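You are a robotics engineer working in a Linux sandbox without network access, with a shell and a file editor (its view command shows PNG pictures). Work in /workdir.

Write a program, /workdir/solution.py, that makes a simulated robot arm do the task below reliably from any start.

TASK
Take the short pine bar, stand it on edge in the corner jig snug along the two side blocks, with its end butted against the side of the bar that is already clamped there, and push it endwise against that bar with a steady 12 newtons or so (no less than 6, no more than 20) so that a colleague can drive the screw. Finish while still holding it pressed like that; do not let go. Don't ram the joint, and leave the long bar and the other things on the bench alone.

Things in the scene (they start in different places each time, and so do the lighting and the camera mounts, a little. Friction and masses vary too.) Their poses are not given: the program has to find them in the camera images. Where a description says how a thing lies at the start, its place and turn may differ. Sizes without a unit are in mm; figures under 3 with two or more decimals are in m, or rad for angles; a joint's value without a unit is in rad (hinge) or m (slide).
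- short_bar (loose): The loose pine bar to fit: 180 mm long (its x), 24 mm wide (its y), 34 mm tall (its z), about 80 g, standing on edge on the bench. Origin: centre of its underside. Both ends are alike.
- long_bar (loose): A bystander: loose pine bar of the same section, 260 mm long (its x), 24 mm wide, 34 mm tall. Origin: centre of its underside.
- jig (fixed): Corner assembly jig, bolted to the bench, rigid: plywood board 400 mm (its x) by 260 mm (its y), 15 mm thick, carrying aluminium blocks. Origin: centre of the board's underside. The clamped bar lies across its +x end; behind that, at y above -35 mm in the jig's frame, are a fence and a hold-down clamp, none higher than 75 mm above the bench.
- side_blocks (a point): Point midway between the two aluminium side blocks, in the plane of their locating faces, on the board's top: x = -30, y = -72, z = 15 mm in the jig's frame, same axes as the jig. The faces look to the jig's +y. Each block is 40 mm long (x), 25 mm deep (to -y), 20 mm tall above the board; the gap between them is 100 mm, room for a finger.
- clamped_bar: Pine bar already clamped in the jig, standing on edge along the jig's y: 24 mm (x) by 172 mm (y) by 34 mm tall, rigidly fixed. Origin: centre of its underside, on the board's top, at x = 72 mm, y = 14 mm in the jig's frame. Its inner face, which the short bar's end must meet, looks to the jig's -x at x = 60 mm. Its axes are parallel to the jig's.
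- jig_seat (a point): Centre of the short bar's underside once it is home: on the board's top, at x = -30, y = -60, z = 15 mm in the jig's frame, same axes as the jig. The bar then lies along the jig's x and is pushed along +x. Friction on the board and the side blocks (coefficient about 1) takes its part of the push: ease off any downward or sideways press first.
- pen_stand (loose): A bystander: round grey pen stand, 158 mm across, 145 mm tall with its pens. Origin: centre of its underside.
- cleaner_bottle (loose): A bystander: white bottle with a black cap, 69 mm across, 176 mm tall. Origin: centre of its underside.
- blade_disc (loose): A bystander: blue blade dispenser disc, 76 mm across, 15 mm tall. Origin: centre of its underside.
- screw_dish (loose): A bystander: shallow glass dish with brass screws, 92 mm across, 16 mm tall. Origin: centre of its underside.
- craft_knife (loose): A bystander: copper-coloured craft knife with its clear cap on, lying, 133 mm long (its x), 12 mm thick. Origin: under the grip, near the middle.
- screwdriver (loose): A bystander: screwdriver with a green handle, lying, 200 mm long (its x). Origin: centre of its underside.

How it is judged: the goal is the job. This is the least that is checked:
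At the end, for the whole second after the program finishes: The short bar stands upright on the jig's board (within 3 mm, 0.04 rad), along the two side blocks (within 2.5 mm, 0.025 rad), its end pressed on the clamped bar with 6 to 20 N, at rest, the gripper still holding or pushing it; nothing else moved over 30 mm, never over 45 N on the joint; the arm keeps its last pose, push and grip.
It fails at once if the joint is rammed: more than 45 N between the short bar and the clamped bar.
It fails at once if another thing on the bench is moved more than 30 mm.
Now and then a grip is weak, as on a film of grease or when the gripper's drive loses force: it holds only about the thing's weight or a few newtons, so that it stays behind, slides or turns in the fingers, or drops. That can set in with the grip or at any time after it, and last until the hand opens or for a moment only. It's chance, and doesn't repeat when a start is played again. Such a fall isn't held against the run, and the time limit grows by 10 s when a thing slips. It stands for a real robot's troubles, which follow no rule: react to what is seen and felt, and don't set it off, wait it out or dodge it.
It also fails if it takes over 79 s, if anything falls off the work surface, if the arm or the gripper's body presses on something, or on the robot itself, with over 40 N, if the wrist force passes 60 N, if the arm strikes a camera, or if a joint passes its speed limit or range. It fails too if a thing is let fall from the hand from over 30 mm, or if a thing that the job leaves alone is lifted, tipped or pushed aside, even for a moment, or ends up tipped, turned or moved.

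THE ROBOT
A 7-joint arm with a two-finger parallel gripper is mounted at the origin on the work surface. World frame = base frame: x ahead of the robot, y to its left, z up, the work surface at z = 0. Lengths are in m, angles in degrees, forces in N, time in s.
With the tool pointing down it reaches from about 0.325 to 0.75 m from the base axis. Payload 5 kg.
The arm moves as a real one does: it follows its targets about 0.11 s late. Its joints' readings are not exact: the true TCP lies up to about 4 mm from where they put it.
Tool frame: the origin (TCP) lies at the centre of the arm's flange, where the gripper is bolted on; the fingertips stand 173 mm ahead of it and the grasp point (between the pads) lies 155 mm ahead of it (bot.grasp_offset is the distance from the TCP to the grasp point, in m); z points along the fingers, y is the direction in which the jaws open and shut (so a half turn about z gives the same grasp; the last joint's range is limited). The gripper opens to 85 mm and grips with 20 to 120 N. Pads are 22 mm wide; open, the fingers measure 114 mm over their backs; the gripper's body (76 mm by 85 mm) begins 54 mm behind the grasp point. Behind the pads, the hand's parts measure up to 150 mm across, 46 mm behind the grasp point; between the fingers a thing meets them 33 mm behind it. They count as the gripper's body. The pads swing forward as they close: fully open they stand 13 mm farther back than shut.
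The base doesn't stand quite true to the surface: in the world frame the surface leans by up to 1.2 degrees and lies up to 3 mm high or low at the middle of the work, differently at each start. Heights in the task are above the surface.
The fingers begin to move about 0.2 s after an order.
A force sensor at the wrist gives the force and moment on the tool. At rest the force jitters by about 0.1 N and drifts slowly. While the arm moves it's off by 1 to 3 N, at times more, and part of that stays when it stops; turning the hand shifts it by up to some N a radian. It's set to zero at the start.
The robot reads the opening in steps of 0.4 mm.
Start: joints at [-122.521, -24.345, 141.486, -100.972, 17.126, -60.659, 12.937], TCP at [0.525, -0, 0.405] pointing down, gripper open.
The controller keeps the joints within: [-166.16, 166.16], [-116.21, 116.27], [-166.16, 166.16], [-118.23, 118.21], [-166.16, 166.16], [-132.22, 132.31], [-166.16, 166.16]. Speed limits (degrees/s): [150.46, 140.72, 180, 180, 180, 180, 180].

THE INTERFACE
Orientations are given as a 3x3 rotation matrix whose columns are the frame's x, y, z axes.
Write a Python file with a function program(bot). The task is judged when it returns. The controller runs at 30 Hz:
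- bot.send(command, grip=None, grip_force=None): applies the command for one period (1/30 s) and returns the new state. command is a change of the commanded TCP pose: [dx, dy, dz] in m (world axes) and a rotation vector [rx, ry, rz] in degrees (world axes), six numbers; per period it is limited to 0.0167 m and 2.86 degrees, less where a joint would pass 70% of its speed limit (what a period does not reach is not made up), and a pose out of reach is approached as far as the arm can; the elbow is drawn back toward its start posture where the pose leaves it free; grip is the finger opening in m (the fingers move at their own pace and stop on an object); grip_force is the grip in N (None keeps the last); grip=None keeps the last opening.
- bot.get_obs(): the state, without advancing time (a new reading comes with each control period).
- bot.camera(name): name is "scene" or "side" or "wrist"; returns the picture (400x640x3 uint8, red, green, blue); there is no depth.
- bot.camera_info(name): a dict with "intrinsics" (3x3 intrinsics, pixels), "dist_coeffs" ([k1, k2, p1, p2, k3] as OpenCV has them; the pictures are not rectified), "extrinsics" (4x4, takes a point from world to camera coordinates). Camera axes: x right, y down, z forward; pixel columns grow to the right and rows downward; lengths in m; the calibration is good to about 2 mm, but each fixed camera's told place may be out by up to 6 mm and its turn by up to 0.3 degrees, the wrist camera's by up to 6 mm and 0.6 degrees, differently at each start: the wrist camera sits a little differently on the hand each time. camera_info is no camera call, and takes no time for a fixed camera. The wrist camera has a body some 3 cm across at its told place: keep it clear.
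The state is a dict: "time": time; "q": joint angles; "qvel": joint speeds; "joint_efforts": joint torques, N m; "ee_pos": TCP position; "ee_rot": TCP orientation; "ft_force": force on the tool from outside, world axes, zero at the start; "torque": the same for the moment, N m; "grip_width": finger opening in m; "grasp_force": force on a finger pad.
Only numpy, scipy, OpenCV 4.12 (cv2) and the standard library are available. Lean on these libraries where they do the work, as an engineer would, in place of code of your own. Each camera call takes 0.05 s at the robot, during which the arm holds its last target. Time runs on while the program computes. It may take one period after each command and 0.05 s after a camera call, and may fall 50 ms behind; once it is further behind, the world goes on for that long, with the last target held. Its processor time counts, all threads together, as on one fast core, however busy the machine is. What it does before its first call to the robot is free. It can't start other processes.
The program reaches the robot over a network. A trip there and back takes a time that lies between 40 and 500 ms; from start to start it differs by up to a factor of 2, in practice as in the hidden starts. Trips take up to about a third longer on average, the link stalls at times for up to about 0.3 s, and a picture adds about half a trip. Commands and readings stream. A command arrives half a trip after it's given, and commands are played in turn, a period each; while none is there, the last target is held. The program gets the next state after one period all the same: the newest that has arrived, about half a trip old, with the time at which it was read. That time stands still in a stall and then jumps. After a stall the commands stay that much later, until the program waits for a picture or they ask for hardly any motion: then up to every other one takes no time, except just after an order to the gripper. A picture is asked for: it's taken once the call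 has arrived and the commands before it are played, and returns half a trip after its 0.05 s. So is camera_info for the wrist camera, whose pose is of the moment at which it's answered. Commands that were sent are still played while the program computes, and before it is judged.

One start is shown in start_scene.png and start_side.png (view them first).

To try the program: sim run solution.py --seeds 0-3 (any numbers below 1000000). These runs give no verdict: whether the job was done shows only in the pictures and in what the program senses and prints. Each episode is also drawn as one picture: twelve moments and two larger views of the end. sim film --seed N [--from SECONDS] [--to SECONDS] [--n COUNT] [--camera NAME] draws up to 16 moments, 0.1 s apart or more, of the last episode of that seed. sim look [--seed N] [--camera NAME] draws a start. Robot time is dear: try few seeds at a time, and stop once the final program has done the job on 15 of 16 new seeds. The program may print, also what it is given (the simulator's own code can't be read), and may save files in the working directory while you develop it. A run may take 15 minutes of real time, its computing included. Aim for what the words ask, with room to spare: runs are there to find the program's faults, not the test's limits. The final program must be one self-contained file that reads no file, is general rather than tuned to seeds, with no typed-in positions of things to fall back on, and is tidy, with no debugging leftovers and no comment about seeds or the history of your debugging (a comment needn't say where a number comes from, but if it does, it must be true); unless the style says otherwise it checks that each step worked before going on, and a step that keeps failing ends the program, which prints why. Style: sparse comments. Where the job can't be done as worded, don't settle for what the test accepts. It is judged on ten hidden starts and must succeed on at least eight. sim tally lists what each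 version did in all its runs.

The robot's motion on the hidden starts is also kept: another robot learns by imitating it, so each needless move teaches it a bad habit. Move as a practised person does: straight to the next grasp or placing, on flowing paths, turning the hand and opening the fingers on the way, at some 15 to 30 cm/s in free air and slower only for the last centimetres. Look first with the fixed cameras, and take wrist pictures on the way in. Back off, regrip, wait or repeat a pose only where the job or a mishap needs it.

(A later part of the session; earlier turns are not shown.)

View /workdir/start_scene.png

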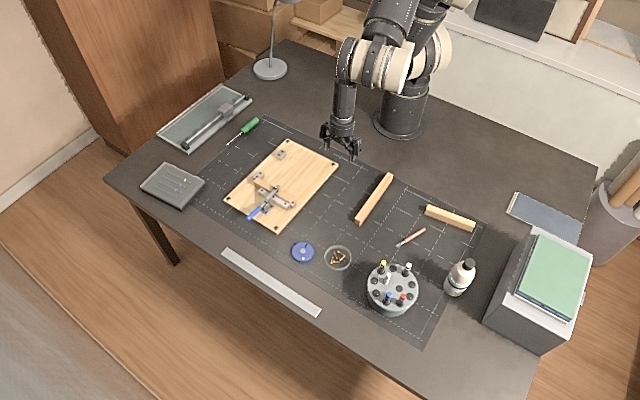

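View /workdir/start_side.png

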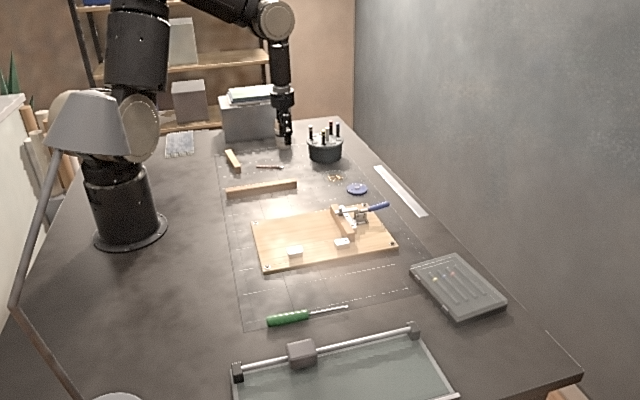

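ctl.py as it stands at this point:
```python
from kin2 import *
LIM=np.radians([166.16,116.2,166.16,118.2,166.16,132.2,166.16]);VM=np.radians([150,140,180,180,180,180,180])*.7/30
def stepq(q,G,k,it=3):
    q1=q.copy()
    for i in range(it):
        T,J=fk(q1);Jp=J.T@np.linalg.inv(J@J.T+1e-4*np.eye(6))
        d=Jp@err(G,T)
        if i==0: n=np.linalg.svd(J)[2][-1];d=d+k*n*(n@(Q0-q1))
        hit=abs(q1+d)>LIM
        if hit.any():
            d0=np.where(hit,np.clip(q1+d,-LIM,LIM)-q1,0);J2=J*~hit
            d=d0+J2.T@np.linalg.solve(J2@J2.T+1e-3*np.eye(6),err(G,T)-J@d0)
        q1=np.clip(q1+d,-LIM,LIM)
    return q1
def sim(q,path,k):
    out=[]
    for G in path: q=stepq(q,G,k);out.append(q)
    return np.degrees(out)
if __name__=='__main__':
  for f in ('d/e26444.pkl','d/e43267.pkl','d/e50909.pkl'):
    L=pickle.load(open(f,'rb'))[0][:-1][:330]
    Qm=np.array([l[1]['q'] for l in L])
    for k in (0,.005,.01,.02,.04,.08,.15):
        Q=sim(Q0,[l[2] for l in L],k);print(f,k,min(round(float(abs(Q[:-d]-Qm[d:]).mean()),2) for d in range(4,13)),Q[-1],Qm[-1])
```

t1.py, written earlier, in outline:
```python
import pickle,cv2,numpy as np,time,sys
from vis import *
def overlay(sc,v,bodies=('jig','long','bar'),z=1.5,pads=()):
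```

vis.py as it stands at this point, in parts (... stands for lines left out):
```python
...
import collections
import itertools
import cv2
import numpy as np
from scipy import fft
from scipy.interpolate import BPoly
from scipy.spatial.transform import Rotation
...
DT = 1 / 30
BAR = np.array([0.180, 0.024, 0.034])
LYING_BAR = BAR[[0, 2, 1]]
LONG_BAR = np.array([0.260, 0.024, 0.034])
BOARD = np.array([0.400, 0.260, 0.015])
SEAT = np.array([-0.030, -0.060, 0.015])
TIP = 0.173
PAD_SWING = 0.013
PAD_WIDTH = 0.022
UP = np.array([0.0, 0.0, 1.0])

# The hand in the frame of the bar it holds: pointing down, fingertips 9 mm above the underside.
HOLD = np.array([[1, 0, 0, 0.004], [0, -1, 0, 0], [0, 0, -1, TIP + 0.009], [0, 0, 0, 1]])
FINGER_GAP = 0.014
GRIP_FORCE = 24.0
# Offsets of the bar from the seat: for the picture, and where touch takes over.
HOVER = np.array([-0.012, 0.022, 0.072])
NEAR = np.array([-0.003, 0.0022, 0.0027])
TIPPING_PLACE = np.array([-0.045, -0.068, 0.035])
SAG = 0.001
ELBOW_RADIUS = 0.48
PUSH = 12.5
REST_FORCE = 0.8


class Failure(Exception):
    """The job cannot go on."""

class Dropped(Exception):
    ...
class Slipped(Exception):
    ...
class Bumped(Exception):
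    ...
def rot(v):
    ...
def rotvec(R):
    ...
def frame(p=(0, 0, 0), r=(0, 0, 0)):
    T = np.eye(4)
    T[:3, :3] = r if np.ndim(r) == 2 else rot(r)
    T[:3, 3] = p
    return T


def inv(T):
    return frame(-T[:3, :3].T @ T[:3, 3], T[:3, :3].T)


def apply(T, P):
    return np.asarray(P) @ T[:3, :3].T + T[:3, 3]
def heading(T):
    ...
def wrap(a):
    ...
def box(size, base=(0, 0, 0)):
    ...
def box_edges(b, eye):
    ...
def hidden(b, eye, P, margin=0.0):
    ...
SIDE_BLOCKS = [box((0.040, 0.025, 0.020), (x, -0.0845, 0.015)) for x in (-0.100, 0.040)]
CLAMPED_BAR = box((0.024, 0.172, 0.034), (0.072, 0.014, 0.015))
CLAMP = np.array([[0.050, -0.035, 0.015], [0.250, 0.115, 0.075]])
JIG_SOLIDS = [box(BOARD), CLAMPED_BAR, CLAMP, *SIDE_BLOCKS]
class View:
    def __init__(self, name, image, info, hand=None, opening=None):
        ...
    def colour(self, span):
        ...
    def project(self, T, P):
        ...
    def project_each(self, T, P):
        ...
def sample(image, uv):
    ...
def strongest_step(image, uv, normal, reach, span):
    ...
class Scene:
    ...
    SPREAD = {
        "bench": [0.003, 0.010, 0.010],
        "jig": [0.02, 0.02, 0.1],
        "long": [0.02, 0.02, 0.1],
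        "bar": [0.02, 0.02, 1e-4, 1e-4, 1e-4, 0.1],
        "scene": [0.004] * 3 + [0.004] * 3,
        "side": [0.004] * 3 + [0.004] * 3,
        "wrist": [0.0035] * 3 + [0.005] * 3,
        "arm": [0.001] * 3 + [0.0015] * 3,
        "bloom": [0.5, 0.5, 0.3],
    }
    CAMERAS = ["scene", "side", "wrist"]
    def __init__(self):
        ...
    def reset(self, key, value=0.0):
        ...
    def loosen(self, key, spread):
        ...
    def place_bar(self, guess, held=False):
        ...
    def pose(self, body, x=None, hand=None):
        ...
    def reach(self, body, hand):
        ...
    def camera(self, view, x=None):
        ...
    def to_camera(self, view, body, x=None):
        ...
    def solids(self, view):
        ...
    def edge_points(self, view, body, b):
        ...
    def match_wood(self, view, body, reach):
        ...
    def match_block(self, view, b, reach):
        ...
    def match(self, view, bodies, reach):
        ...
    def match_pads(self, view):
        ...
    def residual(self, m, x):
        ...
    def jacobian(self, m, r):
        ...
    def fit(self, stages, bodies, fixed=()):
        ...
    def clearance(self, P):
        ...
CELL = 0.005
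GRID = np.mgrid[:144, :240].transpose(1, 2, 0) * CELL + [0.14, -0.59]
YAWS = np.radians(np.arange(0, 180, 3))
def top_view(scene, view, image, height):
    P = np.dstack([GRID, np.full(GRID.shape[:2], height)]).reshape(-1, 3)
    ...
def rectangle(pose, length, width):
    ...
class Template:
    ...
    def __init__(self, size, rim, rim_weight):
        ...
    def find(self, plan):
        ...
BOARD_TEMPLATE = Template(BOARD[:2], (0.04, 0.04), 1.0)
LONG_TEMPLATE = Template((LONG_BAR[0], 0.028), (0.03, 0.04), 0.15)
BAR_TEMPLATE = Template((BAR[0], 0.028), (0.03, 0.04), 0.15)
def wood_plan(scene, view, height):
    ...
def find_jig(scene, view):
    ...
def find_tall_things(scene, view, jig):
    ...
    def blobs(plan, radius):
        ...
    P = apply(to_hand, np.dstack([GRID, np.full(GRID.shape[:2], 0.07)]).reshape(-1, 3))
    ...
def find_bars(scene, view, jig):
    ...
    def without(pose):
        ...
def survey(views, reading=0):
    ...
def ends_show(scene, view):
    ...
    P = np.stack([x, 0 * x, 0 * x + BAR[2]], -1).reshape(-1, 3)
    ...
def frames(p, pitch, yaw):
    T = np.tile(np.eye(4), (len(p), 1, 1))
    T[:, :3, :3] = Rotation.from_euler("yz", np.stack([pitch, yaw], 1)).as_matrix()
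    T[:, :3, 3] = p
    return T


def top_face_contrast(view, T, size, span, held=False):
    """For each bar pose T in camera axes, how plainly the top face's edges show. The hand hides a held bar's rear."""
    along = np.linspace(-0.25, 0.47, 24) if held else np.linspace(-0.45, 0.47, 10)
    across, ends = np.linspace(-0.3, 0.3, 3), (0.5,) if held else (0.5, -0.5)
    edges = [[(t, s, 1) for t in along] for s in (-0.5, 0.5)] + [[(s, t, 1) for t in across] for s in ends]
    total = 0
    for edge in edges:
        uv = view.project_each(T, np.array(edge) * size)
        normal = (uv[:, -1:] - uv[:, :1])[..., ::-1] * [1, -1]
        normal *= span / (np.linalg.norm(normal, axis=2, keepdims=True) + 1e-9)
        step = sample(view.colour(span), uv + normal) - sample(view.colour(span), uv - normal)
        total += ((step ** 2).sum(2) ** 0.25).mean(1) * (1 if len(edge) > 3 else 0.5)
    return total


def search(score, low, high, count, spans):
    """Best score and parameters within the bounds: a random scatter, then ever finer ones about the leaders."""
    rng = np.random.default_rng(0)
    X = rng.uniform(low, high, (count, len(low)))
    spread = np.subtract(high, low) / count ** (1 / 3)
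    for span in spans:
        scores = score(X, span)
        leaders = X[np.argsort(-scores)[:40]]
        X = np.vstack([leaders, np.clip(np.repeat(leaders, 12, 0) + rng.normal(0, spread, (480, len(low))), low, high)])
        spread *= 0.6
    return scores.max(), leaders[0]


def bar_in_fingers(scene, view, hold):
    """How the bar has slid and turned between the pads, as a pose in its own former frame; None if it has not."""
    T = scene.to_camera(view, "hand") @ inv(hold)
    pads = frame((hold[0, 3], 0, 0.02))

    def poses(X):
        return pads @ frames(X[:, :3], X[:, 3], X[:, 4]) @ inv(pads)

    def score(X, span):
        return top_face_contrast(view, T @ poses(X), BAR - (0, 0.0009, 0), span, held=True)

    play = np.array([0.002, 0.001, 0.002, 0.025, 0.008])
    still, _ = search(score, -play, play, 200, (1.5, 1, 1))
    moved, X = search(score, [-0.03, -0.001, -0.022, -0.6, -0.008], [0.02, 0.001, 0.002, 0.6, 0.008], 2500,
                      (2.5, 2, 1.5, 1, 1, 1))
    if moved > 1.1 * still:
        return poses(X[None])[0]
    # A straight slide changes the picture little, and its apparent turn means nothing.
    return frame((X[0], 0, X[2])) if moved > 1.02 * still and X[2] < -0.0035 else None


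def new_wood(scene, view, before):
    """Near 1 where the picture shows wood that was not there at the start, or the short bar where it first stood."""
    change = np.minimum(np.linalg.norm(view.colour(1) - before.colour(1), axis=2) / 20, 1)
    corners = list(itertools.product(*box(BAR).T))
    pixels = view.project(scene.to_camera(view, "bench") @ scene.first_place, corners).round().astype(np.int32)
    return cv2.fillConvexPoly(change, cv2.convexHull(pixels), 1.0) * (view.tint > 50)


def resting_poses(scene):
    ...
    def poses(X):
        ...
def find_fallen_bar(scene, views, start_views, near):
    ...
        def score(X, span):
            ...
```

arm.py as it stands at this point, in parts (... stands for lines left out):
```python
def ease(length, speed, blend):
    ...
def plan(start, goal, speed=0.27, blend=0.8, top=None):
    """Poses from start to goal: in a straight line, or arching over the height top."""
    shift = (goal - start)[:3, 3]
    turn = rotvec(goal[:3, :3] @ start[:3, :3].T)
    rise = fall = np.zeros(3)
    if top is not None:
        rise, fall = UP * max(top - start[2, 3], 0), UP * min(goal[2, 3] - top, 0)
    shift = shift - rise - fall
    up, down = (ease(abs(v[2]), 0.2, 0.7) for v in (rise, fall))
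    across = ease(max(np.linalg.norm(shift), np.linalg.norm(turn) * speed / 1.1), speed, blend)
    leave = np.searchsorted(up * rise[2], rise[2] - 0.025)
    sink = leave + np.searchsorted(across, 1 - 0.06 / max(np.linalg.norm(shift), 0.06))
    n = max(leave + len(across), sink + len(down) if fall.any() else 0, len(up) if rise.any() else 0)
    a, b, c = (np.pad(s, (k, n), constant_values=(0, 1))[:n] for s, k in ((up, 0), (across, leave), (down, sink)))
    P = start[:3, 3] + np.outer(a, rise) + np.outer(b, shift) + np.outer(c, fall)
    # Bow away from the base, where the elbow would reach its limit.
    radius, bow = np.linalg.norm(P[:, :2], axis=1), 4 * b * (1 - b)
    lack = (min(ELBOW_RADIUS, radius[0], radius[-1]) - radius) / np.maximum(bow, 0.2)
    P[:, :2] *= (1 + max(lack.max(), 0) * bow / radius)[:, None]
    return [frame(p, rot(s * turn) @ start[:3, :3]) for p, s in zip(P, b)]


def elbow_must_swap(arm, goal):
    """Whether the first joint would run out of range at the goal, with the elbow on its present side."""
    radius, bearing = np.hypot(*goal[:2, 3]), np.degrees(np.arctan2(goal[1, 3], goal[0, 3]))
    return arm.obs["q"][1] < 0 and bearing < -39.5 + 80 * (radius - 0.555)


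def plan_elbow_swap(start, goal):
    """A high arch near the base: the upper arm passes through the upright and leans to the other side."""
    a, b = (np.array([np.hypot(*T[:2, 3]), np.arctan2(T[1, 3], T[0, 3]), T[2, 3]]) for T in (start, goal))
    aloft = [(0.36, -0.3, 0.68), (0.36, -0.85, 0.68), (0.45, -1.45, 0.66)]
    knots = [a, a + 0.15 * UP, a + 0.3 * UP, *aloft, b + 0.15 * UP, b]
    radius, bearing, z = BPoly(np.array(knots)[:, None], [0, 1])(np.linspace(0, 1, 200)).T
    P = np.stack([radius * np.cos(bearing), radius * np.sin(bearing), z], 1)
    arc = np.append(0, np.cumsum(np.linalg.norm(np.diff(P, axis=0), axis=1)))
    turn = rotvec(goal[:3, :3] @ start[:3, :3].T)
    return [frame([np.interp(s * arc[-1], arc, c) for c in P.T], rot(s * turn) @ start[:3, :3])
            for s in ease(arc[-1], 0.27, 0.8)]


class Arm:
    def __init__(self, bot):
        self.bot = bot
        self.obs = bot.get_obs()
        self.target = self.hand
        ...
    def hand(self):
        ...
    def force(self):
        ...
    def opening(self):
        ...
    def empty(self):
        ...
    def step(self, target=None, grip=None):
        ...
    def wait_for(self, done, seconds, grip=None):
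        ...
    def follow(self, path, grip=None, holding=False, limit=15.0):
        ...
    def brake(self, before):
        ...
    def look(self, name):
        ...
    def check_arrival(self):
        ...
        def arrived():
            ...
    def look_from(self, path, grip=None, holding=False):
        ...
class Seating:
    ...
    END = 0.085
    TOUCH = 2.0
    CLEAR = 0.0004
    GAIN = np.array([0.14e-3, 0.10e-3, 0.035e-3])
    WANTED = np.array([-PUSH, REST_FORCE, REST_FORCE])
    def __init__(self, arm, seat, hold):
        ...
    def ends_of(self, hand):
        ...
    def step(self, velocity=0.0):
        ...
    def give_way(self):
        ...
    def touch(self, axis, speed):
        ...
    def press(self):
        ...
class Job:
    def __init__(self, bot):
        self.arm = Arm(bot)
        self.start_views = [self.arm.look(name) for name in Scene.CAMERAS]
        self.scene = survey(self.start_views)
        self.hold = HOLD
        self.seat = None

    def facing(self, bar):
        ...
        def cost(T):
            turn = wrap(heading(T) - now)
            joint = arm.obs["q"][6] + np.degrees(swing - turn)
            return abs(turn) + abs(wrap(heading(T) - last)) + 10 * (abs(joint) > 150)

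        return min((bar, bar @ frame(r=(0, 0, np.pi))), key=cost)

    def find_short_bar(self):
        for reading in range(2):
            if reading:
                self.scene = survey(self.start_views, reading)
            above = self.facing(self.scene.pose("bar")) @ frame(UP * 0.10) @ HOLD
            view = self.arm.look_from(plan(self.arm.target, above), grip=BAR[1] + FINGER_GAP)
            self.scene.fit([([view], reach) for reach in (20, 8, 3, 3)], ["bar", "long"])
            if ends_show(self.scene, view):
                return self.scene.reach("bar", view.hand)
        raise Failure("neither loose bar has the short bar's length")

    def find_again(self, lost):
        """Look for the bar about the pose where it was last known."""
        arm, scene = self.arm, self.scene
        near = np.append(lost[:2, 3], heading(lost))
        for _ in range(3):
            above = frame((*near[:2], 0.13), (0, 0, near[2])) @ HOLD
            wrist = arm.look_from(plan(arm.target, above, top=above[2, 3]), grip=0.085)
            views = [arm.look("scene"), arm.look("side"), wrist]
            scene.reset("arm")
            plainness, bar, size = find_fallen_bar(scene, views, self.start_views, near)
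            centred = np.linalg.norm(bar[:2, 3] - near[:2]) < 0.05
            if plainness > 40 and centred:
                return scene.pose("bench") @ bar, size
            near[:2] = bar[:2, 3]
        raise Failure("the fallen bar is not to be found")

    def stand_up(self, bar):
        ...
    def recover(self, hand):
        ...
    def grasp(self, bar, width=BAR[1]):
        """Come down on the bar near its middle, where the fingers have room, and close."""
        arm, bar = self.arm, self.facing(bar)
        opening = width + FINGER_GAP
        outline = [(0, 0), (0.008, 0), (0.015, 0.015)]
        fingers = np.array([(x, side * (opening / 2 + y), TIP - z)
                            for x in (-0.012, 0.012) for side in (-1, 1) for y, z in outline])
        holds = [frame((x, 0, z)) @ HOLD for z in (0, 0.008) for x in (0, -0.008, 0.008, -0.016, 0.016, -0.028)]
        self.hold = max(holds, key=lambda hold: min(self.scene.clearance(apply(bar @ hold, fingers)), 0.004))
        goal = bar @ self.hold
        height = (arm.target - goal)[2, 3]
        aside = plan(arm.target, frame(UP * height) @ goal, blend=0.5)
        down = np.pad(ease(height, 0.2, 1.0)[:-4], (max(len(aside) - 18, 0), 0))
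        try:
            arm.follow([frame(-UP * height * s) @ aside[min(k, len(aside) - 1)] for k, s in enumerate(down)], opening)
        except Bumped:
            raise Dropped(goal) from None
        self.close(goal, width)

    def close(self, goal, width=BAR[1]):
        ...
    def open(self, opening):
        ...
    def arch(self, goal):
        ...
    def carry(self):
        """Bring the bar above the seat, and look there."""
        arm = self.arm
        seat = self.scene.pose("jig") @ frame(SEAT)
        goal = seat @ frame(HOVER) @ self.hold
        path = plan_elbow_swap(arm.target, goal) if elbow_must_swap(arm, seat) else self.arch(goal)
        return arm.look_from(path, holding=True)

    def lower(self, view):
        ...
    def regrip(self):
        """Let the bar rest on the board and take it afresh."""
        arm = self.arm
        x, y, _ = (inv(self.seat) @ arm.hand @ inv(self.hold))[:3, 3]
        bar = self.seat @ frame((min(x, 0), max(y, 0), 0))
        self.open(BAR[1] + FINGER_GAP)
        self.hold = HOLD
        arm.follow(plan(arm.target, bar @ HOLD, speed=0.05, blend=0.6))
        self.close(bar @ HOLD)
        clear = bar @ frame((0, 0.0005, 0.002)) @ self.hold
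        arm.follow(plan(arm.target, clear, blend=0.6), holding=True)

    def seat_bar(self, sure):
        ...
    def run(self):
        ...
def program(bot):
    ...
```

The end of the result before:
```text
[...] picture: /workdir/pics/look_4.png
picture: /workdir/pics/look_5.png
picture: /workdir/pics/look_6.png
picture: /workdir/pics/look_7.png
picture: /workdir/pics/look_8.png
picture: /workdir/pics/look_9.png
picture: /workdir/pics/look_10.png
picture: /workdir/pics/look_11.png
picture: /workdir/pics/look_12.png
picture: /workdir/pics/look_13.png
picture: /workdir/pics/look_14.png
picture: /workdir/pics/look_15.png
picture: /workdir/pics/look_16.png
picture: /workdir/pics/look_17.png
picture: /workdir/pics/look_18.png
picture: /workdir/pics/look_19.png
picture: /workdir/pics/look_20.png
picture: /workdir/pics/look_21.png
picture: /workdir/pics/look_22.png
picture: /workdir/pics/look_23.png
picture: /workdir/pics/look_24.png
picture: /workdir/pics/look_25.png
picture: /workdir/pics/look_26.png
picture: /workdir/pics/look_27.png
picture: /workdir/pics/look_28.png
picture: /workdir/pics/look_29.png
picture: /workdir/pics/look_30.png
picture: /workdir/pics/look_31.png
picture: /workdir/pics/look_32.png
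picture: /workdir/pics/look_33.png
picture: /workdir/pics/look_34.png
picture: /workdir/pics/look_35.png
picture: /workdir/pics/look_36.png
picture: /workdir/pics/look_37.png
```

```bash
cd /workdir; ls pics | grep -c look; cat > ws.py <<'E'
from ctl import *
exec(open('arm.py').read())
np.set_printoptions(precision=0,suppress=True,linewidth=200)
import glob,os
log,pics,sd,hold=pickle.load(open('d/e58242.pkl','rb'))
sc=Scene();sc.__dict__.update(sd);print(sc.pose('bar')[:3,3]*1000)
L=log[:-1][:44]
for k in (.003,.01,.03): print(k,sim(Q0,[l[2] for l in L],k)[[20,30,36,43]])
v=View(*pics[0][:5]);out=[]
for f in sorted(glob.glob('pics/look_*.png')):
    im=cv2.imread(f)[...,::-1]
    if im.shape[:2]!=(400,640): im=im[:400,:640]
    try:
        V=View('scene',im,pics[0][2],pics[0][3],.085);s=Scene();j=find_jig(s,V);b=find_bars(s,V,j)[0][0]
        st=j[:2]+(rot(UP*j[2])@SEAT)[:2]
        out.append((np.hypot(*b[:2])*1000,np.degrees(np.arctan2(b[1],b[0])),np.degrees(b[2]),np.hypot(*st)*1000,np.degrees(np.arctan2(st[1],st[0]))))
    except Failure as e: pass
out=np.array(out);print(out[out[:,0].argsort()])
E
python ws.py
```

```text
37
[382. 237.  -1.]
0.003 [[-111.  -19.  149. -114.   12.  -50.    4.]
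 [-113.  -18.  166. -118.    6.  -44.    2.]
 [-108.  -21.  166. -118.    8.  -41.   -7.]
 [-105.  -23.  166. -118.    9.  -39.  -11.]]
0.01 [[-112.  -19.  149. -114.   12.  -50.    4.]
 [-113.  -18.  166. -118.    6.  -44.    2.]
 [-108.  -21.  166. -118.    8.  -41.   -7.]
 [-105.  -23.  166. -118.    9.  -39.  -11.]]
0.03 [[-112.  -19.  149. -114.   12.  -50.    4.]
 [-113.  -18.  166. -118.    6.  -44.    2.]
 [-108.  -21.  166. -118.    8.  -41.   -7.]
 [-105.  -23.  166. -118.    9.  -39.  -11.]]
[[423.  11.  57. 556. -30.]
 [449.  21. 165. 575. -25.]
 [450.  -1.  51. 613. -24.]
 [453.  31.  15. 539. -24.]
 [462.  34.  81. 618. -31.]
 [470.  33.   6. 540. -34.]
 [472.  15. 138. 585. -24.]
 [480.  14.  57. 579. -23.]
 [481.  27. 108. 529. -33.]
 [483.  28.  48. 590. -36.]
 [485.  28.  21. 463. -13.]
 [486.  29.  69. 548. -25.]
 [496.  28.  99. 604. -16.]
 [504.  40.  66. 521. -43.]
 [506.  44.  54. 456. -14.]
 [508.  15.  57. 575. -20.]
 [515.  34.  87. 647. -31.]
 [519.  21. 114. 651. -25.]
 [528.  25.  78. 601. -21.]
 [534.  34. 162. 510. -26.]
 [541.  28.  36. 589. -17.]
 [563.  12.  66. 609. -23.]
 [567.  22.  78. 462. -18.]
 [568.  16. 105. 475. -26.]
 [585.  35.  63. 544. -31.]
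 [605.  10.  57. 621. -21.]
 [610.  20.  69. 583. -14.]
 [614.   7.  93. 524. -36.]
 [614.   7. 105. 561. -30.]
 [622.  26.  90. 622. -21.]
 [625.  23. 123. 488. -30.]
 [626.  45.  81. 567. -29.]
 [634.  23.  66. 642. -33.]
 [637.  20.   6. 589. -32.]
 [641.  34.  99. 561. -25.]
 [651.  36.   6. 651. -31.]
 [712.  36.  66. 504. -29.]]
```

```bash
cd /workdir; cat > ws2.py <<'E'
from ctl import *
exec(open('arm.py').read())
from scipy.optimize import least_squares
D=np.diag([1.,-1,-1,1])
def pose(r,b,z,yaw): return frame((r*np.cos(np.radians(b)),r*np.sin(np.radians(b)),z),(0,0,np.radians(yaw)))@D
if __name__=='__main__':
 for z in (.18,.28,.4,.5):
  for r in (.42,.45,.48):
    G=pose(r,25,z,0);q=Q0.copy();row=[]
    for q3 in (166,155,141,130,120,105,90,75,60,40):
        f=lambda x: np.append(err(G,fk(x)[0]),x[2]-np.radians(q3))
        s=least_squares(f,q);q=s.x;row.append(f"{q3}:{np.degrees(q[3]):.0f}/{np.degrees(q[0]):.0f}/{np.degrees(q[1]):.0f}"+('' if s.cost<1e-9 else '!'))
    print(z,r,*row)
E
python ws2.py
```

```text
0.18 0.42 166:-128/-105/-39 155:-125/-101/-44 141:-123/-96/-52 130:-122/-93/-61 120:-122/-91/-72 105:-122/-91/-90 90:-121/-94/-108 75:-120/-99/-121 60:-118/-107/-129 40:-116/-118/-135
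0.18 0.45 166:-123/-108/-40 155:-120/-103/-45 141:-118/-98/-53 130:-117/-95/-62 120:-117/-93/-72 105:-116/-93/-89 90:-116/-95/-106 75:-114/-101/-119 60:-113/-108/-127 40:-111/-119/-133
0.18 0.48 166:-117/-111/-42 155:-115/-105/-47 141:-113/-100/-55 130:-112/-97/-63 120:-111/-95/-73 105:-111/-94/-89 90:-110/-97/-104 75:-109/-102/-117 60:-107/-109/-125 40:-105/-120/-131
0.28 0.42 166:-130/-103/-19 155:-130/-96/-21 141:-128/-89/-28 130:-125/-86/-37 120:-123/-85/-47 105:-121/-87/-66 90:-119/-92/-85 75:-117/-99/-101 60:-115/-107/-112 40:-111/-119/-120
0.28 0.45 166:-123/-107/-23 155:-123/-99/-26 141:-122/-93/-32 130:-119/-89/-41 120:-117/-88/-50 105:-115/-89/-68 90:-113/-94/-86 75:-111/-100/-101 60:-109/-108/-111 40:-106/-120/-119
0.28 0.48 166:-117/-110/-27 155:-117/-103/-30 141:-115/-96/-36 130:-113/-93/-44 120:-112/-91/-53 105:-110/-92/-69 90:-108/-96/-86 75:-106/-102/-100 60:-104/-109/-110 40:-101/-121/-117
0.4 0.42 166:-122/-101/-1 155:-124/-90/2 141:-127/-76/8 130:-128/-64/15! 120:-124/-65/-1! 105:-120/-66/-22 90:-113/-82/-57 75:-109/-93/-78 60:-106/-104/-92 40:-102/-119/-102
0.4 0.45 166:-116/-105/-7 155:-117/-96/-6 141:-119/-85/-6 130:-119/-77/-8 120:-118/-74/-15 105:-112/-79/-39 90:-107/-87/-61 75:-104/-96/-79 60:-101/-106/-92 40:-97/-120/-102
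0.4 0.48 166:-109/-109/-13 155:-111/-100/-13 141:-112/-91/-15 130:-111/-85/-20 120:-109/-83/-28 105:-105/-85/-46 90:-102/-91/-65 75:-98/-99/-81 60:-96/-108/-92 40:-92/-121/-101
0.5 0.42 166:-110/-99/6 155:-113/-86/13 141:-114/-64/28! 130:-111/-64/16! 120:-108/-65/4! 105:-106/-65/-13! 90:-106/-64/-26! 75:-100/-87/-60 60:-96/-101/-76 40:-91/-118/-88
0.5 0.45 166:-104/-104/-0 155:-106/-93/3 141:-110/-76/11 130:-109/-64/16! 120:-106/-65/4! 105:-104/-65/-13! 90:-99/-78/-42 75:-94/-92/-64 60:-91/-104/-78 40:-86/-120/-88
0.5 0.48 166:-98/-108/-6 155:-100/-98/-5 141:-102/-86/-3 130:-103/-77/-2 120:-104/-70/-3 105:-104/-55/2 90:-103/-42/4 75:-101/-30/5 60:-98/-17/7 40:-93/-0/11
```

```bash
cd /workdir; python - <<'E'
s=open('vis.py').read()
s=s.replace("ELBOW_RADIUS = 0.48\n","# Nearer the base's axis than this, the wrist's centre brings the elbow to its limit.\nLEAST_RADIUS = 0.488\nWRIST = np.array([0.0, 0.0, -0.2])\n")
s=s.replace("FINGER_GAP =","PADS = np.array([0.004, 0.0, 0.020])\nFINGER_GAP =")
s=s.replace('''def inv(T):''','''def turn_about(point, r):
    return frame(point, r) @ frame(-point)


def inv(T):''')
s=s.replace("    pads = frame((hold[0, 3], 0, 0.02))\n","    pads = frame(apply(hold @ inv(HOLD), PADS))\n")
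open('vis.py','w').write(s)
s=open('arm.py').read()
a=s.index("    P = start[:3, 3] + np.outer(a");b=s.index("def plan_elbow_swap")
s=s[:a]+'''    P = start[:3, 3] + np.outer(a, rise) + np.outer(b, shift) + np.outer(c, fall)
    R = Rotation.from_rotvec(np.outer(b, turn)).as_matrix() @ start[:3, :3]
    # Bow away from the base, where the elbow would reach its limit.
    wrist = (P + R @ WRIST)[:, :2]
    radius, bow = np.linalg.norm(wrist, axis=1), 4 * b * (1 - b)
    lack = (min(LEAST_RADIUS, radius[0], radius[-1]) - radius) / np.maximum(bow, 0.2)
    P[:, :2] += wrist * (max(lack.max(), 0) * bow / radius)[:, None]
    return [frame(*pose) for pose in zip(P, R)]


def leaning_grasp(bar, seat):
    """A roll and a hold that lean the hand just enough to keep its wrist clear of the base, at the bar and the seat.

    The pitch stays in the hold; the roll is taken up by the bar as the fingers close.
    """
    def need(T):
        radius = np.hypot(*T[:2, 3])
        return (LEAST_RADIUS - radius) / (TIP - WRIST[2]), T[:2, 3] @ T[:2, :2] / radius

    (lack, outward), (seat_lack, seat_outward) = need(bar), need(seat @ frame(HOVER))
    pitch = max(seat_lack / seat_outward[0], max(lack, 0) * outward[0], 0)
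    roll = -max(lack - pitch * outward[0], 0) * outward[1] / max(outward[1] ** 2, 0.01)
    return turn_about(PADS, (np.clip(roll, -0.2, 0.2), 0, 0)), turn_about(PADS, (0, pitch, 0)) @ HOLD


def elbow_must_swap(arm, hand):
    """Whether the first joint would run out of range at this hand pose, with the elbow on its present side."""
    x, y, _ = apply(hand, WRIST)
    return arm.obs["q"][1] < 0 and np.degrees(np.arctan2(y, x)) < -39.5 + 80 * (np.hypot(x, y) - 0.56)


'''+s[b:]
s=s.replace('''        self.hold = HOLD
        self.seat = None
''','''        self.hold = HOLD
        self.seat = self.scene.pose("jig") @ frame(SEAT)
''')
s=s.replace('''    def find_short_bar(self):''','''    def above(self, bar, height):
        roll, hold = leaning_grasp(bar, self.seat)
        return frame(UP * height) @ bar @ roll @ hold

    def find_short_bar(self):''')
s=s.replace('''above = self.facing(self.scene.pose("bar")) @ frame(UP * 0.10) @ HOLD''','''above = self.above(self.facing(self.scene.pose("bar")), 0.10)''')
s=s.replace('''above = frame((*near[:2], 0.13), (0, 0, near[2])) @ HOLD''','''above = self.above(frame((*near[:2], 0), (0, 0, near[2])), 0.13)''')
s=s.replace('''        holds = [frame((x, 0, z)) @ HOLD for z in (0, 0.008) for x in (0, -0.008, 0.008, -0.016, 0.016, -0.028)]
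''','''        roll, central = leaning_grasp(bar, self.seat)
        bar = bar @ roll
        holds = [frame((x, 0, z)) @ central for z in (0, 0.008) for x in (0, -0.008, 0.008, -0.016, 0.016, -0.028)]
''')
s=s.replace('''        seat = self.scene.pose("jig") @ frame(SEAT)
        goal = seat @ frame(HOVER) @ self.hold
        path = plan_elbow_swap(arm.target, goal) if elbow_must_swap(arm, seat) else self.arch(goal)
''','''        goal = self.seat @ frame(HOVER) @ self.hold
        path = plan_elbow_swap(arm.target, goal) if elbow_must_swap(arm, self.seat @ self.hold) else self.arch(goal)
''')
s=s.replace('''        self.hold = HOLD
        arm.follow(plan(arm.target, bar @ HOLD, speed=0.05, blend=0.6))
        self.close(bar @ HOLD)
''','''        _, self.hold = leaning_grasp(bar, self.seat)
        arm.follow(plan(arm.target, bar @ self.hold, speed=0.05, blend=0.6))
        self.close(bar @ self.hold)
''')
open('arm.py','w').write(s)
E
cat > ws3.py <<'E'
from ctl import *
exec(open('arm.py').read())
from multiprocessing import Pool
class A: pass
def trial(i):
    g=np.random.default_rng(i)
    r,b,y,rs,bs,ys=g.uniform([.41,-2,-90,.45,-44,-20],[.72,46,90,.66,-12,20])
    if i%2: r=g.uniform(.41,.5)
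    if i%3==0: rs=g.uniform(.45,.52)
    P=lambda r,b,z,y:frame((r*np.cos(np.radians(b)),r*np.sin(np.radians(b)),z),(0,0,np.radians(y)))
    bar,seat=P(r,b,0,y),P(rs,bs,.015,ys)
    roll,hold=leaning_grasp(bar,seat);G=bar@roll@hold;H=frame(UP*.1)@G;goal=seat@frame(HOVER)@hold
    a=A();a.obs={'q':[0,-1]};sw=elbow_must_swap(a,seat@hold)
    p=[plan(fk(Q0)[0],H),plan(H,G,.2),plan_elbow_swap(G,goal) if sw else plan(G,goal,top=goal[2,3]+[0,.025,.05][i%5//2]),plan(goal,seat@hold,.11,1)+[seat@hold]*200]
    out=[]
    for k in (.003,.02):
        Q=sim(Q0,sum(p,[]),k);E=np.array([np.linalg.norm(err(T,fk(np.radians(q))[0])[:3]) for T,q in zip(sum(p,[]),Q)])*1000
        e=np.cumsum([0]+[len(x) for x in p])
        out.append(([E[e[j]:e[j+1]].max() for j in range(4)],abs(Q).max(0),abs(np.diff(Q,axis=0)).max()*30))
    return np.array([r*1000,b,y,rs*1000,bs,ys]),sw,np.degrees([rotvec(roll[:3,:3])[0],rotvec((hold@inv(HOLD))[:3,:3])[1]]),out
if __name__=='__main__':
    R=Pool(4).map(trial,range(160))
    n=0
    for c,sw,l,o in R:
        if max(max(x[0]) for x in o)>.5 or max(x[2] for x in o)>105: n+=1;print(c,sw,l,*[f"{np.array(x[0])} {x[1][:4]} v{x[2]:.0f} |" for x in o])
    print(n,sum(r[1] for r in R))
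E
OMP_NUM_THREADS=1 python ws3.py
```

```text
[451.  20.  78. 649. -41. -20.] True [5. 3.] [0. 0. 0. 0.] [130.  63. 166. 115.] v60 | [0. 0. 0. 0.] [139.  61. 166. 115.] v121 |
[448.  10. -17. 654. -39.  14.] True [-3.  5.] [0. 0. 0. 0.] [123.  62. 156. 114.] v222 | [0. 0. 0. 0.] [123.  63. 156. 114.] v162 |
[457.  23.  47. 583. -37. -18.] True [2. 4.] [0. 0. 0. 0.] [130.  59. 166. 115.] v54 | [0. 0. 0. 0.] [140.  56. 166. 115.] v117 |
[413.  19.   4. 655. -38.  10.] True [-3. 11.] [0. 0. 0. 0.] [123.  70. 161. 115.] v52 | [0. 0. 0. 0.] [133.  66. 161. 115.] v105 |
[466.  27.   8. 622. -44. -15.] True [-1.  3.] [0. 0. 0. 0.] [125.  65. 160. 114.] v117 | [0. 0. 0. 0.] [139.  59. 160. 114.] v161 |
5 12
```

```bash
cd /workdir; cat > ih4.py <<'E'
from t1 import *
import glob,os,vis
np.set_printoptions(precision=1,suppress=True,linewidth=200,legacy='1.25')
def cases():
  for f in sorted(glob.glob('d/e*.pkl'),key=os.path.getmtime):
    D=pickle.load(open(f,'rb'))
    if len(D)<4: continue
    log,pics,sd,hold=D
    c=[p for p in pics if len(p)>5 and p[5]=='carry']
    if not c or not sd['held']: continue
    V=[View(*p[:5]) for p in pics[:3]];sc=survey(V)
    h=[View(*p[:5]) for p in pics if p[5]=='find_short_bar'][-1]
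    sc.fit([([h], r) for r in (20, 8, 3, 3)], ["bar", "long"])
    hold=inv(sd['bar_guess']);v=View(*c[-1][:5]);sc.place_bar(inv(hold),held=True);sc.loosen("jig", (0.003, 0.002, 0.003));sc.fit([([v], r) for r in (22, 8, 3, 3)], ["jig"])
    yield f,sc,c[-1][:5],hold
if __name__=='__main__':
  C=list(cases());pickle.dump(C,open('d/inhand.pk','wb'))
  S=vis.search;res=[]
  def s(*a): r=S(*a);res.append(r);return r
  vis.search=s
  for f,sc,p,hold in C:
    res.clear();r=bar_in_fingers(sc,View(*p),hold)
    print(f,round(hold[2,3]*1000,1),round(res[0][0],1),round(res[1][0]/res[0][0],2),res[0][1]*1000,res[1][1]*1000,r is not None)
E
python ih4.py
```

```text
d/e14453.pkl 184.4 11.9 1.04 [ -0.   -0.1   2.  -25.    2.8] [  0.3  -0.2   0.8 -60.8   4.9] False
d/e34803.pkl 184.7 12.0 1.13 [  2.    0.2   2.  -21.3  -4.6] [  2.7  -0.1   0.7 -14.2  -2.6] True
d/e48688.pkl 184.6 12.0 1.04 [  0.9  -0.2   1.6 -15.6   2.1] [  1.   -0.1   1.9 -48.3   4.7] False
d/e63249.pkl 185.0 12.4 0.99 [  0.1   0.1   1.5 -22.2   4. ] [  15.7   -0.1    2.  -105.6    3. ] False
d/e60485.pkl 184.4 12.5 0.98 [ -0.6   0.    2.  -18.4  -1.4] [-0.3  0.2  0.4 -2.1  1.7] False
d/e59904.pkl 184.7 12.0 1.02 [-0.2  0.2  2.  -0.6  1.4] [  3.4   0.2  -0.8 -36.5  -0.4] False
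d/e2690.pkl 184.3 11.2 1.0 [-1.4 -0.3  0.5  0.5  0.2] [ -1.   -0.7  -1.5 -48.2   7.1] False
d/e10127.pkl 184.7 10.9 1.04 [  1.    0.3   1.8 -22.4  -0.7] [   5.3    0.4   -0.2 -308.6   -7.9] False
d/e44845.pkl 184.5 11.8 1.13 [-0.3  1.  -2.  11.5 -1. ] [  0.4   0.3  -9.4 -20.    5.7] True
d/e42457.pkl 184.3 10.1 1.19 [  0.5  -0.3   2.  -17.1  -3.4] [   3.2    0.3   -0.  -228.9   -2.7] True
d/e45672.pkl 183.4 11.5 1.15 [-0.6  0.4  0.9 -5.8  2.9] [  0.6   0.3  -9.  -54.    7.8] True
d/e62102.pkl 183.5 13.1 1.02 [  1.   -0.    2.  -25.   -0.2] [  1.   -0.    2.  -38.1  -1.7] False
d/e19866.pkl 183.3 14.8 1.03 [-0.7  0.2  0.6 -6.1 -7.3] [ -0.2   0.    1.6 -62.4   7.5] False
d/e9869.pkl 183.3 12.2 1.09 [  0.6   0.1   1.7 -16.8   3. ] [2.6 0.  1.9 3.2 2.8] False
d/e35096.pkl 183.3 11.8 1.07 [ 1.6  0.5  2.   0.9 -3.5] [ 15.8   0.    1.5 -11.4   4.5] False
d/e44474.pkl 183.6 10.6 1.13 [ 0.   0.3 -1.4 -6.5 -0.1] [-5.7  0.5 -0.  11.8 -2.5] True
d/e48679.pkl 183.5 10.4 1.15 [  0.8   0.6  -1.5 -25.   -6.9] [ -5.3   0.4  -1.2 -11.6  -0.4] True
d/e3828.pkl 183.0 12.9 1.01 [ -0.    0.2   2.  -20.8   1.7] [  0.    0.4   1.1 -29.2  -7. ] False
d/e8973.pkl 183.1 11.8 0.99 [ 0.9  0.3  2.  25.  -1.3] [   6.     0.4   -0.6 -247.9   -7.4] False
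d/e24497.pkl 183.5 11.2 1.04 [-0.9  0.6  0.1 14.  -8. ] [  1.4   1.  -16.2 -38.7   1.7] True
```

```bash
cd /workdir; cat > ih5.py <<'E'
from t1 import *
np.set_printoptions(precision=1,suppress=True,linewidth=200,legacy='1.25')
C=pickle.load(open('d/inhand.pk','rb'))
def contrast(view,T,span):
    total=0
    for s in (-.5,.5):
        uv=view.project_each(T,np.array([(t,s,1) for t in np.linspace(-.02,.42,20)])*(BAR-(0,.0006,0)))
        n=(uv[:,-1:]-uv[:,:1])[...,::-1]*[1,-1];n*=span/np.linalg.norm(n,axis=2,keepdims=True)
        st=sample(view.colour(span),uv+n)-sample(view.colour(span),uv-n)
        total+=((st**2).sum(2)**.25).mean(1)
    return total
for f,sc,p,hold in C:
    v=View(*p);T=sc.to_camera(v,'hand')@inv(hold);pads=frame(PADS)
    row=[]
    for span in (1.5,2.5):
        def score(X,_): return contrast(v,T@pads@frames(np.column_stack([0*X[:,0],X[:,:2]]),X[:,2],X[:,3])@inv(pads),span)
        a,Xa=search(score,[-.001,-.003,-.05,-.008],[.001,.003,.05,.008],600,(1,1,1))
        b,Xb=search(score,[-.001,-.022,-.6,-.008],[.001,.003,.6,.008],2500,(1,1,1,1))
        row+=[f"{a:5.1f} {b/a:.2f} {Xb*1000}".ljust(50)]
    print(f.ljust(14),*row,'TRUE' if f[3:8] in('44845','42457','45672') else '')
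E
python ih5.py
```

```text
d/e14453.pkl    10.4 1.01 [ -0.3  -1.8 -96.1   6.6]                10.6 1.01 [  -0.4   -2.5 -114.2    4.6]           
d/e34803.pkl    10.6 1.01 [  -0.7   -7.2 -121.8    4.5]            10.9 1.01 [  -0.3   -4.8 -130.    -0.5]           
d/e48688.pkl     9.5 1.00 [ -0.1  -0.  -43.4  -1.4]                 9.8 1.02 [  -0.4   -5.  -211.3    7.6]           
d/e63249.pkl    10.3 1.01 [  -0.2    0.5 -107.7    2.6]            10.7 1.02 [  -0.2    0.4 -112.9   -1. ]           
d/e60485.pkl    10.0 1.00 [  0.2   0.8 -53.8  -5.4]                10.0 1.00 [  0.2   2.7 -28.5  -4.7]               
d/e59904.pkl     9.3 1.00 [ -0.   -2.2 -49.2   5.5]                 8.5 1.00 [ -0.1  -4.9 -84.3   6.5]               
d/e2690.pkl      9.3 1.00 [-0.1  0.1 21.4 -6.9]                     9.8 1.01 [  -0.4   -2.2 -160.4    6.3]           
d/e10127.pkl     9.6 1.03 [   0.1    1.1 -124.1    2.1]             8.9 1.02 [  -0.5   -2.4 -111.3   -7.6]           
d/e44845.pkl     7.9 1.06 [ 0.7 -9.3 48.1 -4.6]                     7.8 1.09 [ 0.9 -9.4 87.4 -5.5]                   TRUE
d/e42457.pkl     9.0 1.10 [  -0.    -4.9 -290.3    2.4]             9.4 1.03 [  -0.5   -1.8 -182.3   -7.2]           TRUE
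d/e45672.pkl     8.2 1.02 [  0.6  -8.6 -83.1   6.3]                 7.9 1.10 [  0.8 -11.1  55.7   1.9]               TRUE
d/e62102.pkl     9.3 1.00 [ 0.1 -2.  26.9 -1.4]                     8.9 1.00 [ 0.2 -2.5 29.8  1.4]                   
d/e19866.pkl    12.0 1.01 [  0.2   0.1 -67.8   3.2]                11.4 1.00 [ -0.4  -3.2 -32.8  -8. ]               
d/e9869.pkl     10.1 1.00 [ 0.1  0.  13.4  0.2]                     9.8 1.00 [ 0.  -0.2 29.2  1.7]                   
d/e35096.pkl    10.9 1.00 [  0.3   3.  -31.7  -7.7]                11.3 1.00 [  0.    1.6 -73.6  -8. ]               
d/e44474.pkl    10.6 1.01 [  0.2  -4.2 -62.5   1.1]                10.2 1.01 [  0.1  -5.3 -95.6   3. ]               
d/e48679.pkl    10.6 1.00 [  0.2  -4.9 -74.9   1. ]                10.3 1.01 [   0.1   -5.8 -115.3    3.9]           
d/e3828.pkl     11.1 1.00 [  0.1  -1.3 -59.9   1.2]                10.7 1.01 [  -0.2   -4.2 -121.4    3.1]           
d/e8973.pkl      9.9 1.00 [  0.1   2.3 -49.1  -1.8]                 9.5 1.00 [ -0.3   0.1 -18.4  -8. ]               
d/e24497.pkl    10.4 1.00 [  0.1  -0.  -57.2  -2.8]                10.0 1.00 [  0.1  -0.3 -63.   -3.1]
```

```bash
cd /workdir; python - <<'E'
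s=open('vis.py').read()
a=s.index("def top_face_contrast");b=s.index("def search")
s=s[:a]+'''def edge_contrast(view, T, edge, span):
    """For each pose T in camera axes, how plainly the edge through these points shows."""
    uv = view.project_each(T, edge)
    normal = (uv[:, -1:] - uv[:, :1])[..., ::-1] * [1, -1]
    normal *= span / (np.linalg.norm(normal, axis=2, keepdims=True) + 1e-9)
    step = sample(view.colour(span), uv + normal) - sample(view.colour(span), uv - normal)
    return ((step ** 2).sum(2) ** 0.25).mean(1)


def top_face_contrast(view, T, size, span):
    return sum(edge_contrast(view, T, np.linspace((-0.45, s, 1), (0.47, s, 1), 10) * size, span)
               + edge_contrast(view, T, np.linspace((s, -0.3, 1), (s, 0.3, 1), 3) * size, span) / 2
               for s in (-0.5, 0.5))


'''+s[b:]
a=s.index("def bar_in_fingers");b=s.index("def new_wood")
s=s[:a]+'''def slip_in_fingers(scene, view, hold):
    """How the bar has sunk and pitched between the pads, as a pose in its own former frame; None if it has not."""
    pads = frame(apply(hold @ inv(HOLD), PADS))
    T = scene.to_camera(view, "hand") @ inv(hold) @ pads
    edges = [np.linspace((-0.02, s, 1), (0.42, s, 1), 20) * BAR for s in (-0.4875, 0.4875)]

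    def score(X, _):
        poses = T @ frames(np.pad(X[:, :2], ((0, 0), (1, 0))), X[:, 2], X[:, 3]) @ inv(pads)
        return sum(edge_contrast(view, poses, edge, span) for edge in edges for span in (1.5, 2.5))

    play = np.array([0.001, 0.003, 0.05, 0.008])
    still, _ = search(score, -play, play, 400, range(3))
    moved, (_, sunk, pitch, _) = search(score, [-0.001, -0.022, -0.6, -0.008], [0.001, 0.003, 0.6, 0.008], 1500, range(4))
    if moved < 1.04 * still:
        return None
    # From above, a small pitch cannot be told from none.
    return pads @ frame(UP * sunk, (0, pitch * (abs(pitch) > 0.15), 0)) @ inv(pads)


'''+s[b:]
s=s.replace('''    moved, (_, sunk, pitch, _) = search(score, [-0.001, -0.022, -0.6, -0.008], [0.001, 0.003, 0.6, 0.008], 1500, range(4))
''','''    moved, (_, sunk, pitch, _) = search(score, -play * [1, 7, 12, 1], play * [1, 1, 12, 1], 1500, range(4))
''')
s=s.replace("def search(score, low, high, count, spans):","def search(score, low, high, count, stages):").replace("    for span in spans:\n        scores = score(X, span)","    for stage in stages:\n        scores = score(X, stage)")
open('vis.py','w').write(s)
s=open('arm.py').read().replace("bar_in_fingers","slip_in_fingers");open('arm.py','w').write(s)
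E
python - <<'E'
from t1 import *
import vis
S=vis.search;res=[]
def s(*a): r=S(*a);res.append(r);return r
vis.search=s
for f,sc,p,hold in pickle.load(open('d/inhand.pk','rb')):
    res.clear();t=time.process_time();r=slip_in_fingers(sc,View(*p),hold);print(f,round(res[1][0]/res[0][0],3),res[1][1]*1000,r is not None,round(time.process_time()-t,2))
E
python - <<'E'
exec(open('ws.py').read().split("L=log")[0])
v=View(*pics[0][:5])
for n in range(1,38):
    im=cv2.imread(f'pics/look_{n}.png')[...,::-1][:400,:640]
    V=View('scene',im,pics[0][2],pics[0][3],.085);s=Scene();j=find_jig(s,V);b=find_bars(s,V,j)[0][0];st=j[:2]+(rot(UP*j[2])@SEAT)[:2]
    if np.hypot(*b[:2])<.465 or np.hypot(*st)<.48 or np.hypot(*b[:2])>.7: print(n,np.hypot(*b[:2]),np.hypot(*st))
E
```

```text
d/e14453.pkl 1.005 [  -0.3   -2.4 -111.2    6.2] False 0.06
d/e34803.pkl 1.006 [  -0.6   -6.  -115.7    2.4] False 0.05
d/e48688.pkl 1.004 [ -0.3  -1.1 -70.7   2.2] False 0.05
d/e63249.pkl 1.013 [  -0.1   -1.  -147.5    1.7] False 0.06
d/e60485.pkl 0.999 [  0.2   1.5 -40.5  -3.7] False 0.05
d/e59904.pkl 1.0 [ -0.1  -2.1 -38.9   6.3] False 0.05
d/e2690.pkl 1.012 [  -0.3   -2.3 -117.6   -5.3] False 0.05
d/e10127.pkl 1.016 [  -0.1    1.1 -118.2    3.4] False 0.06
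d/e44845.pkl 1.063 [ 0.8 -9.6 65.3 -4.6] True 0.05
d/e42457.pkl 1.062 [  -0.5   -5.6 -207.2   -8. ] True 0.05
d/e45672.pkl 1.067 [  0.7 -10.3  60.5   0.1] True 0.05
d/e62102.pkl 1.001 [ 0.2 -2.1 30.9 -2. ] False 0.05
d/e19866.pkl 1.009 [  0.   -1.  -94.    5.4] False 0.05
d/e9869.pkl 1.0 [ 0.1  0.1 21.6 -0.1] False 0.05
d/e35096.pkl 0.998 [  0.2   2.7 -55.6  -6.2] False 0.05
d/e44474.pkl 1.009 [  0.2  -4.8 -66.5   1.1] False 0.05
d/e48679.pkl 1.007 [  0.2  -4.4 -66.7   0.9] False 0.05
d/e3828.pkl 1.003 [  0.   -1.3 -64.3   1.3] False 0.05
d/e8973.pkl 0.995 [-0.4  1.  15.  -7.4] False 0.05
d/e24497.pkl 0.999 [  0.1  -0.6 -76.1  -3.6] False 0.05
[382. 237.  -1.]
9 0.46178999556075273 0.6183628950627151
10 0.7120568797504874 0.5042617295300658
13 0.568000880281008 0.47536978620449577
14 0.45276925690687087 0.5388979933404253
16 0.4494441010848847 0.5751963802584361
21 0.48530917980190735 0.4626112399032199
23 0.5673182528352142 0.46173585522460786
27 0.5056925943693461 0.4560209534639798
33 0.4226405091800833 0.5563302374246315
37 0.4500277769204919 0.6126192457220936
```

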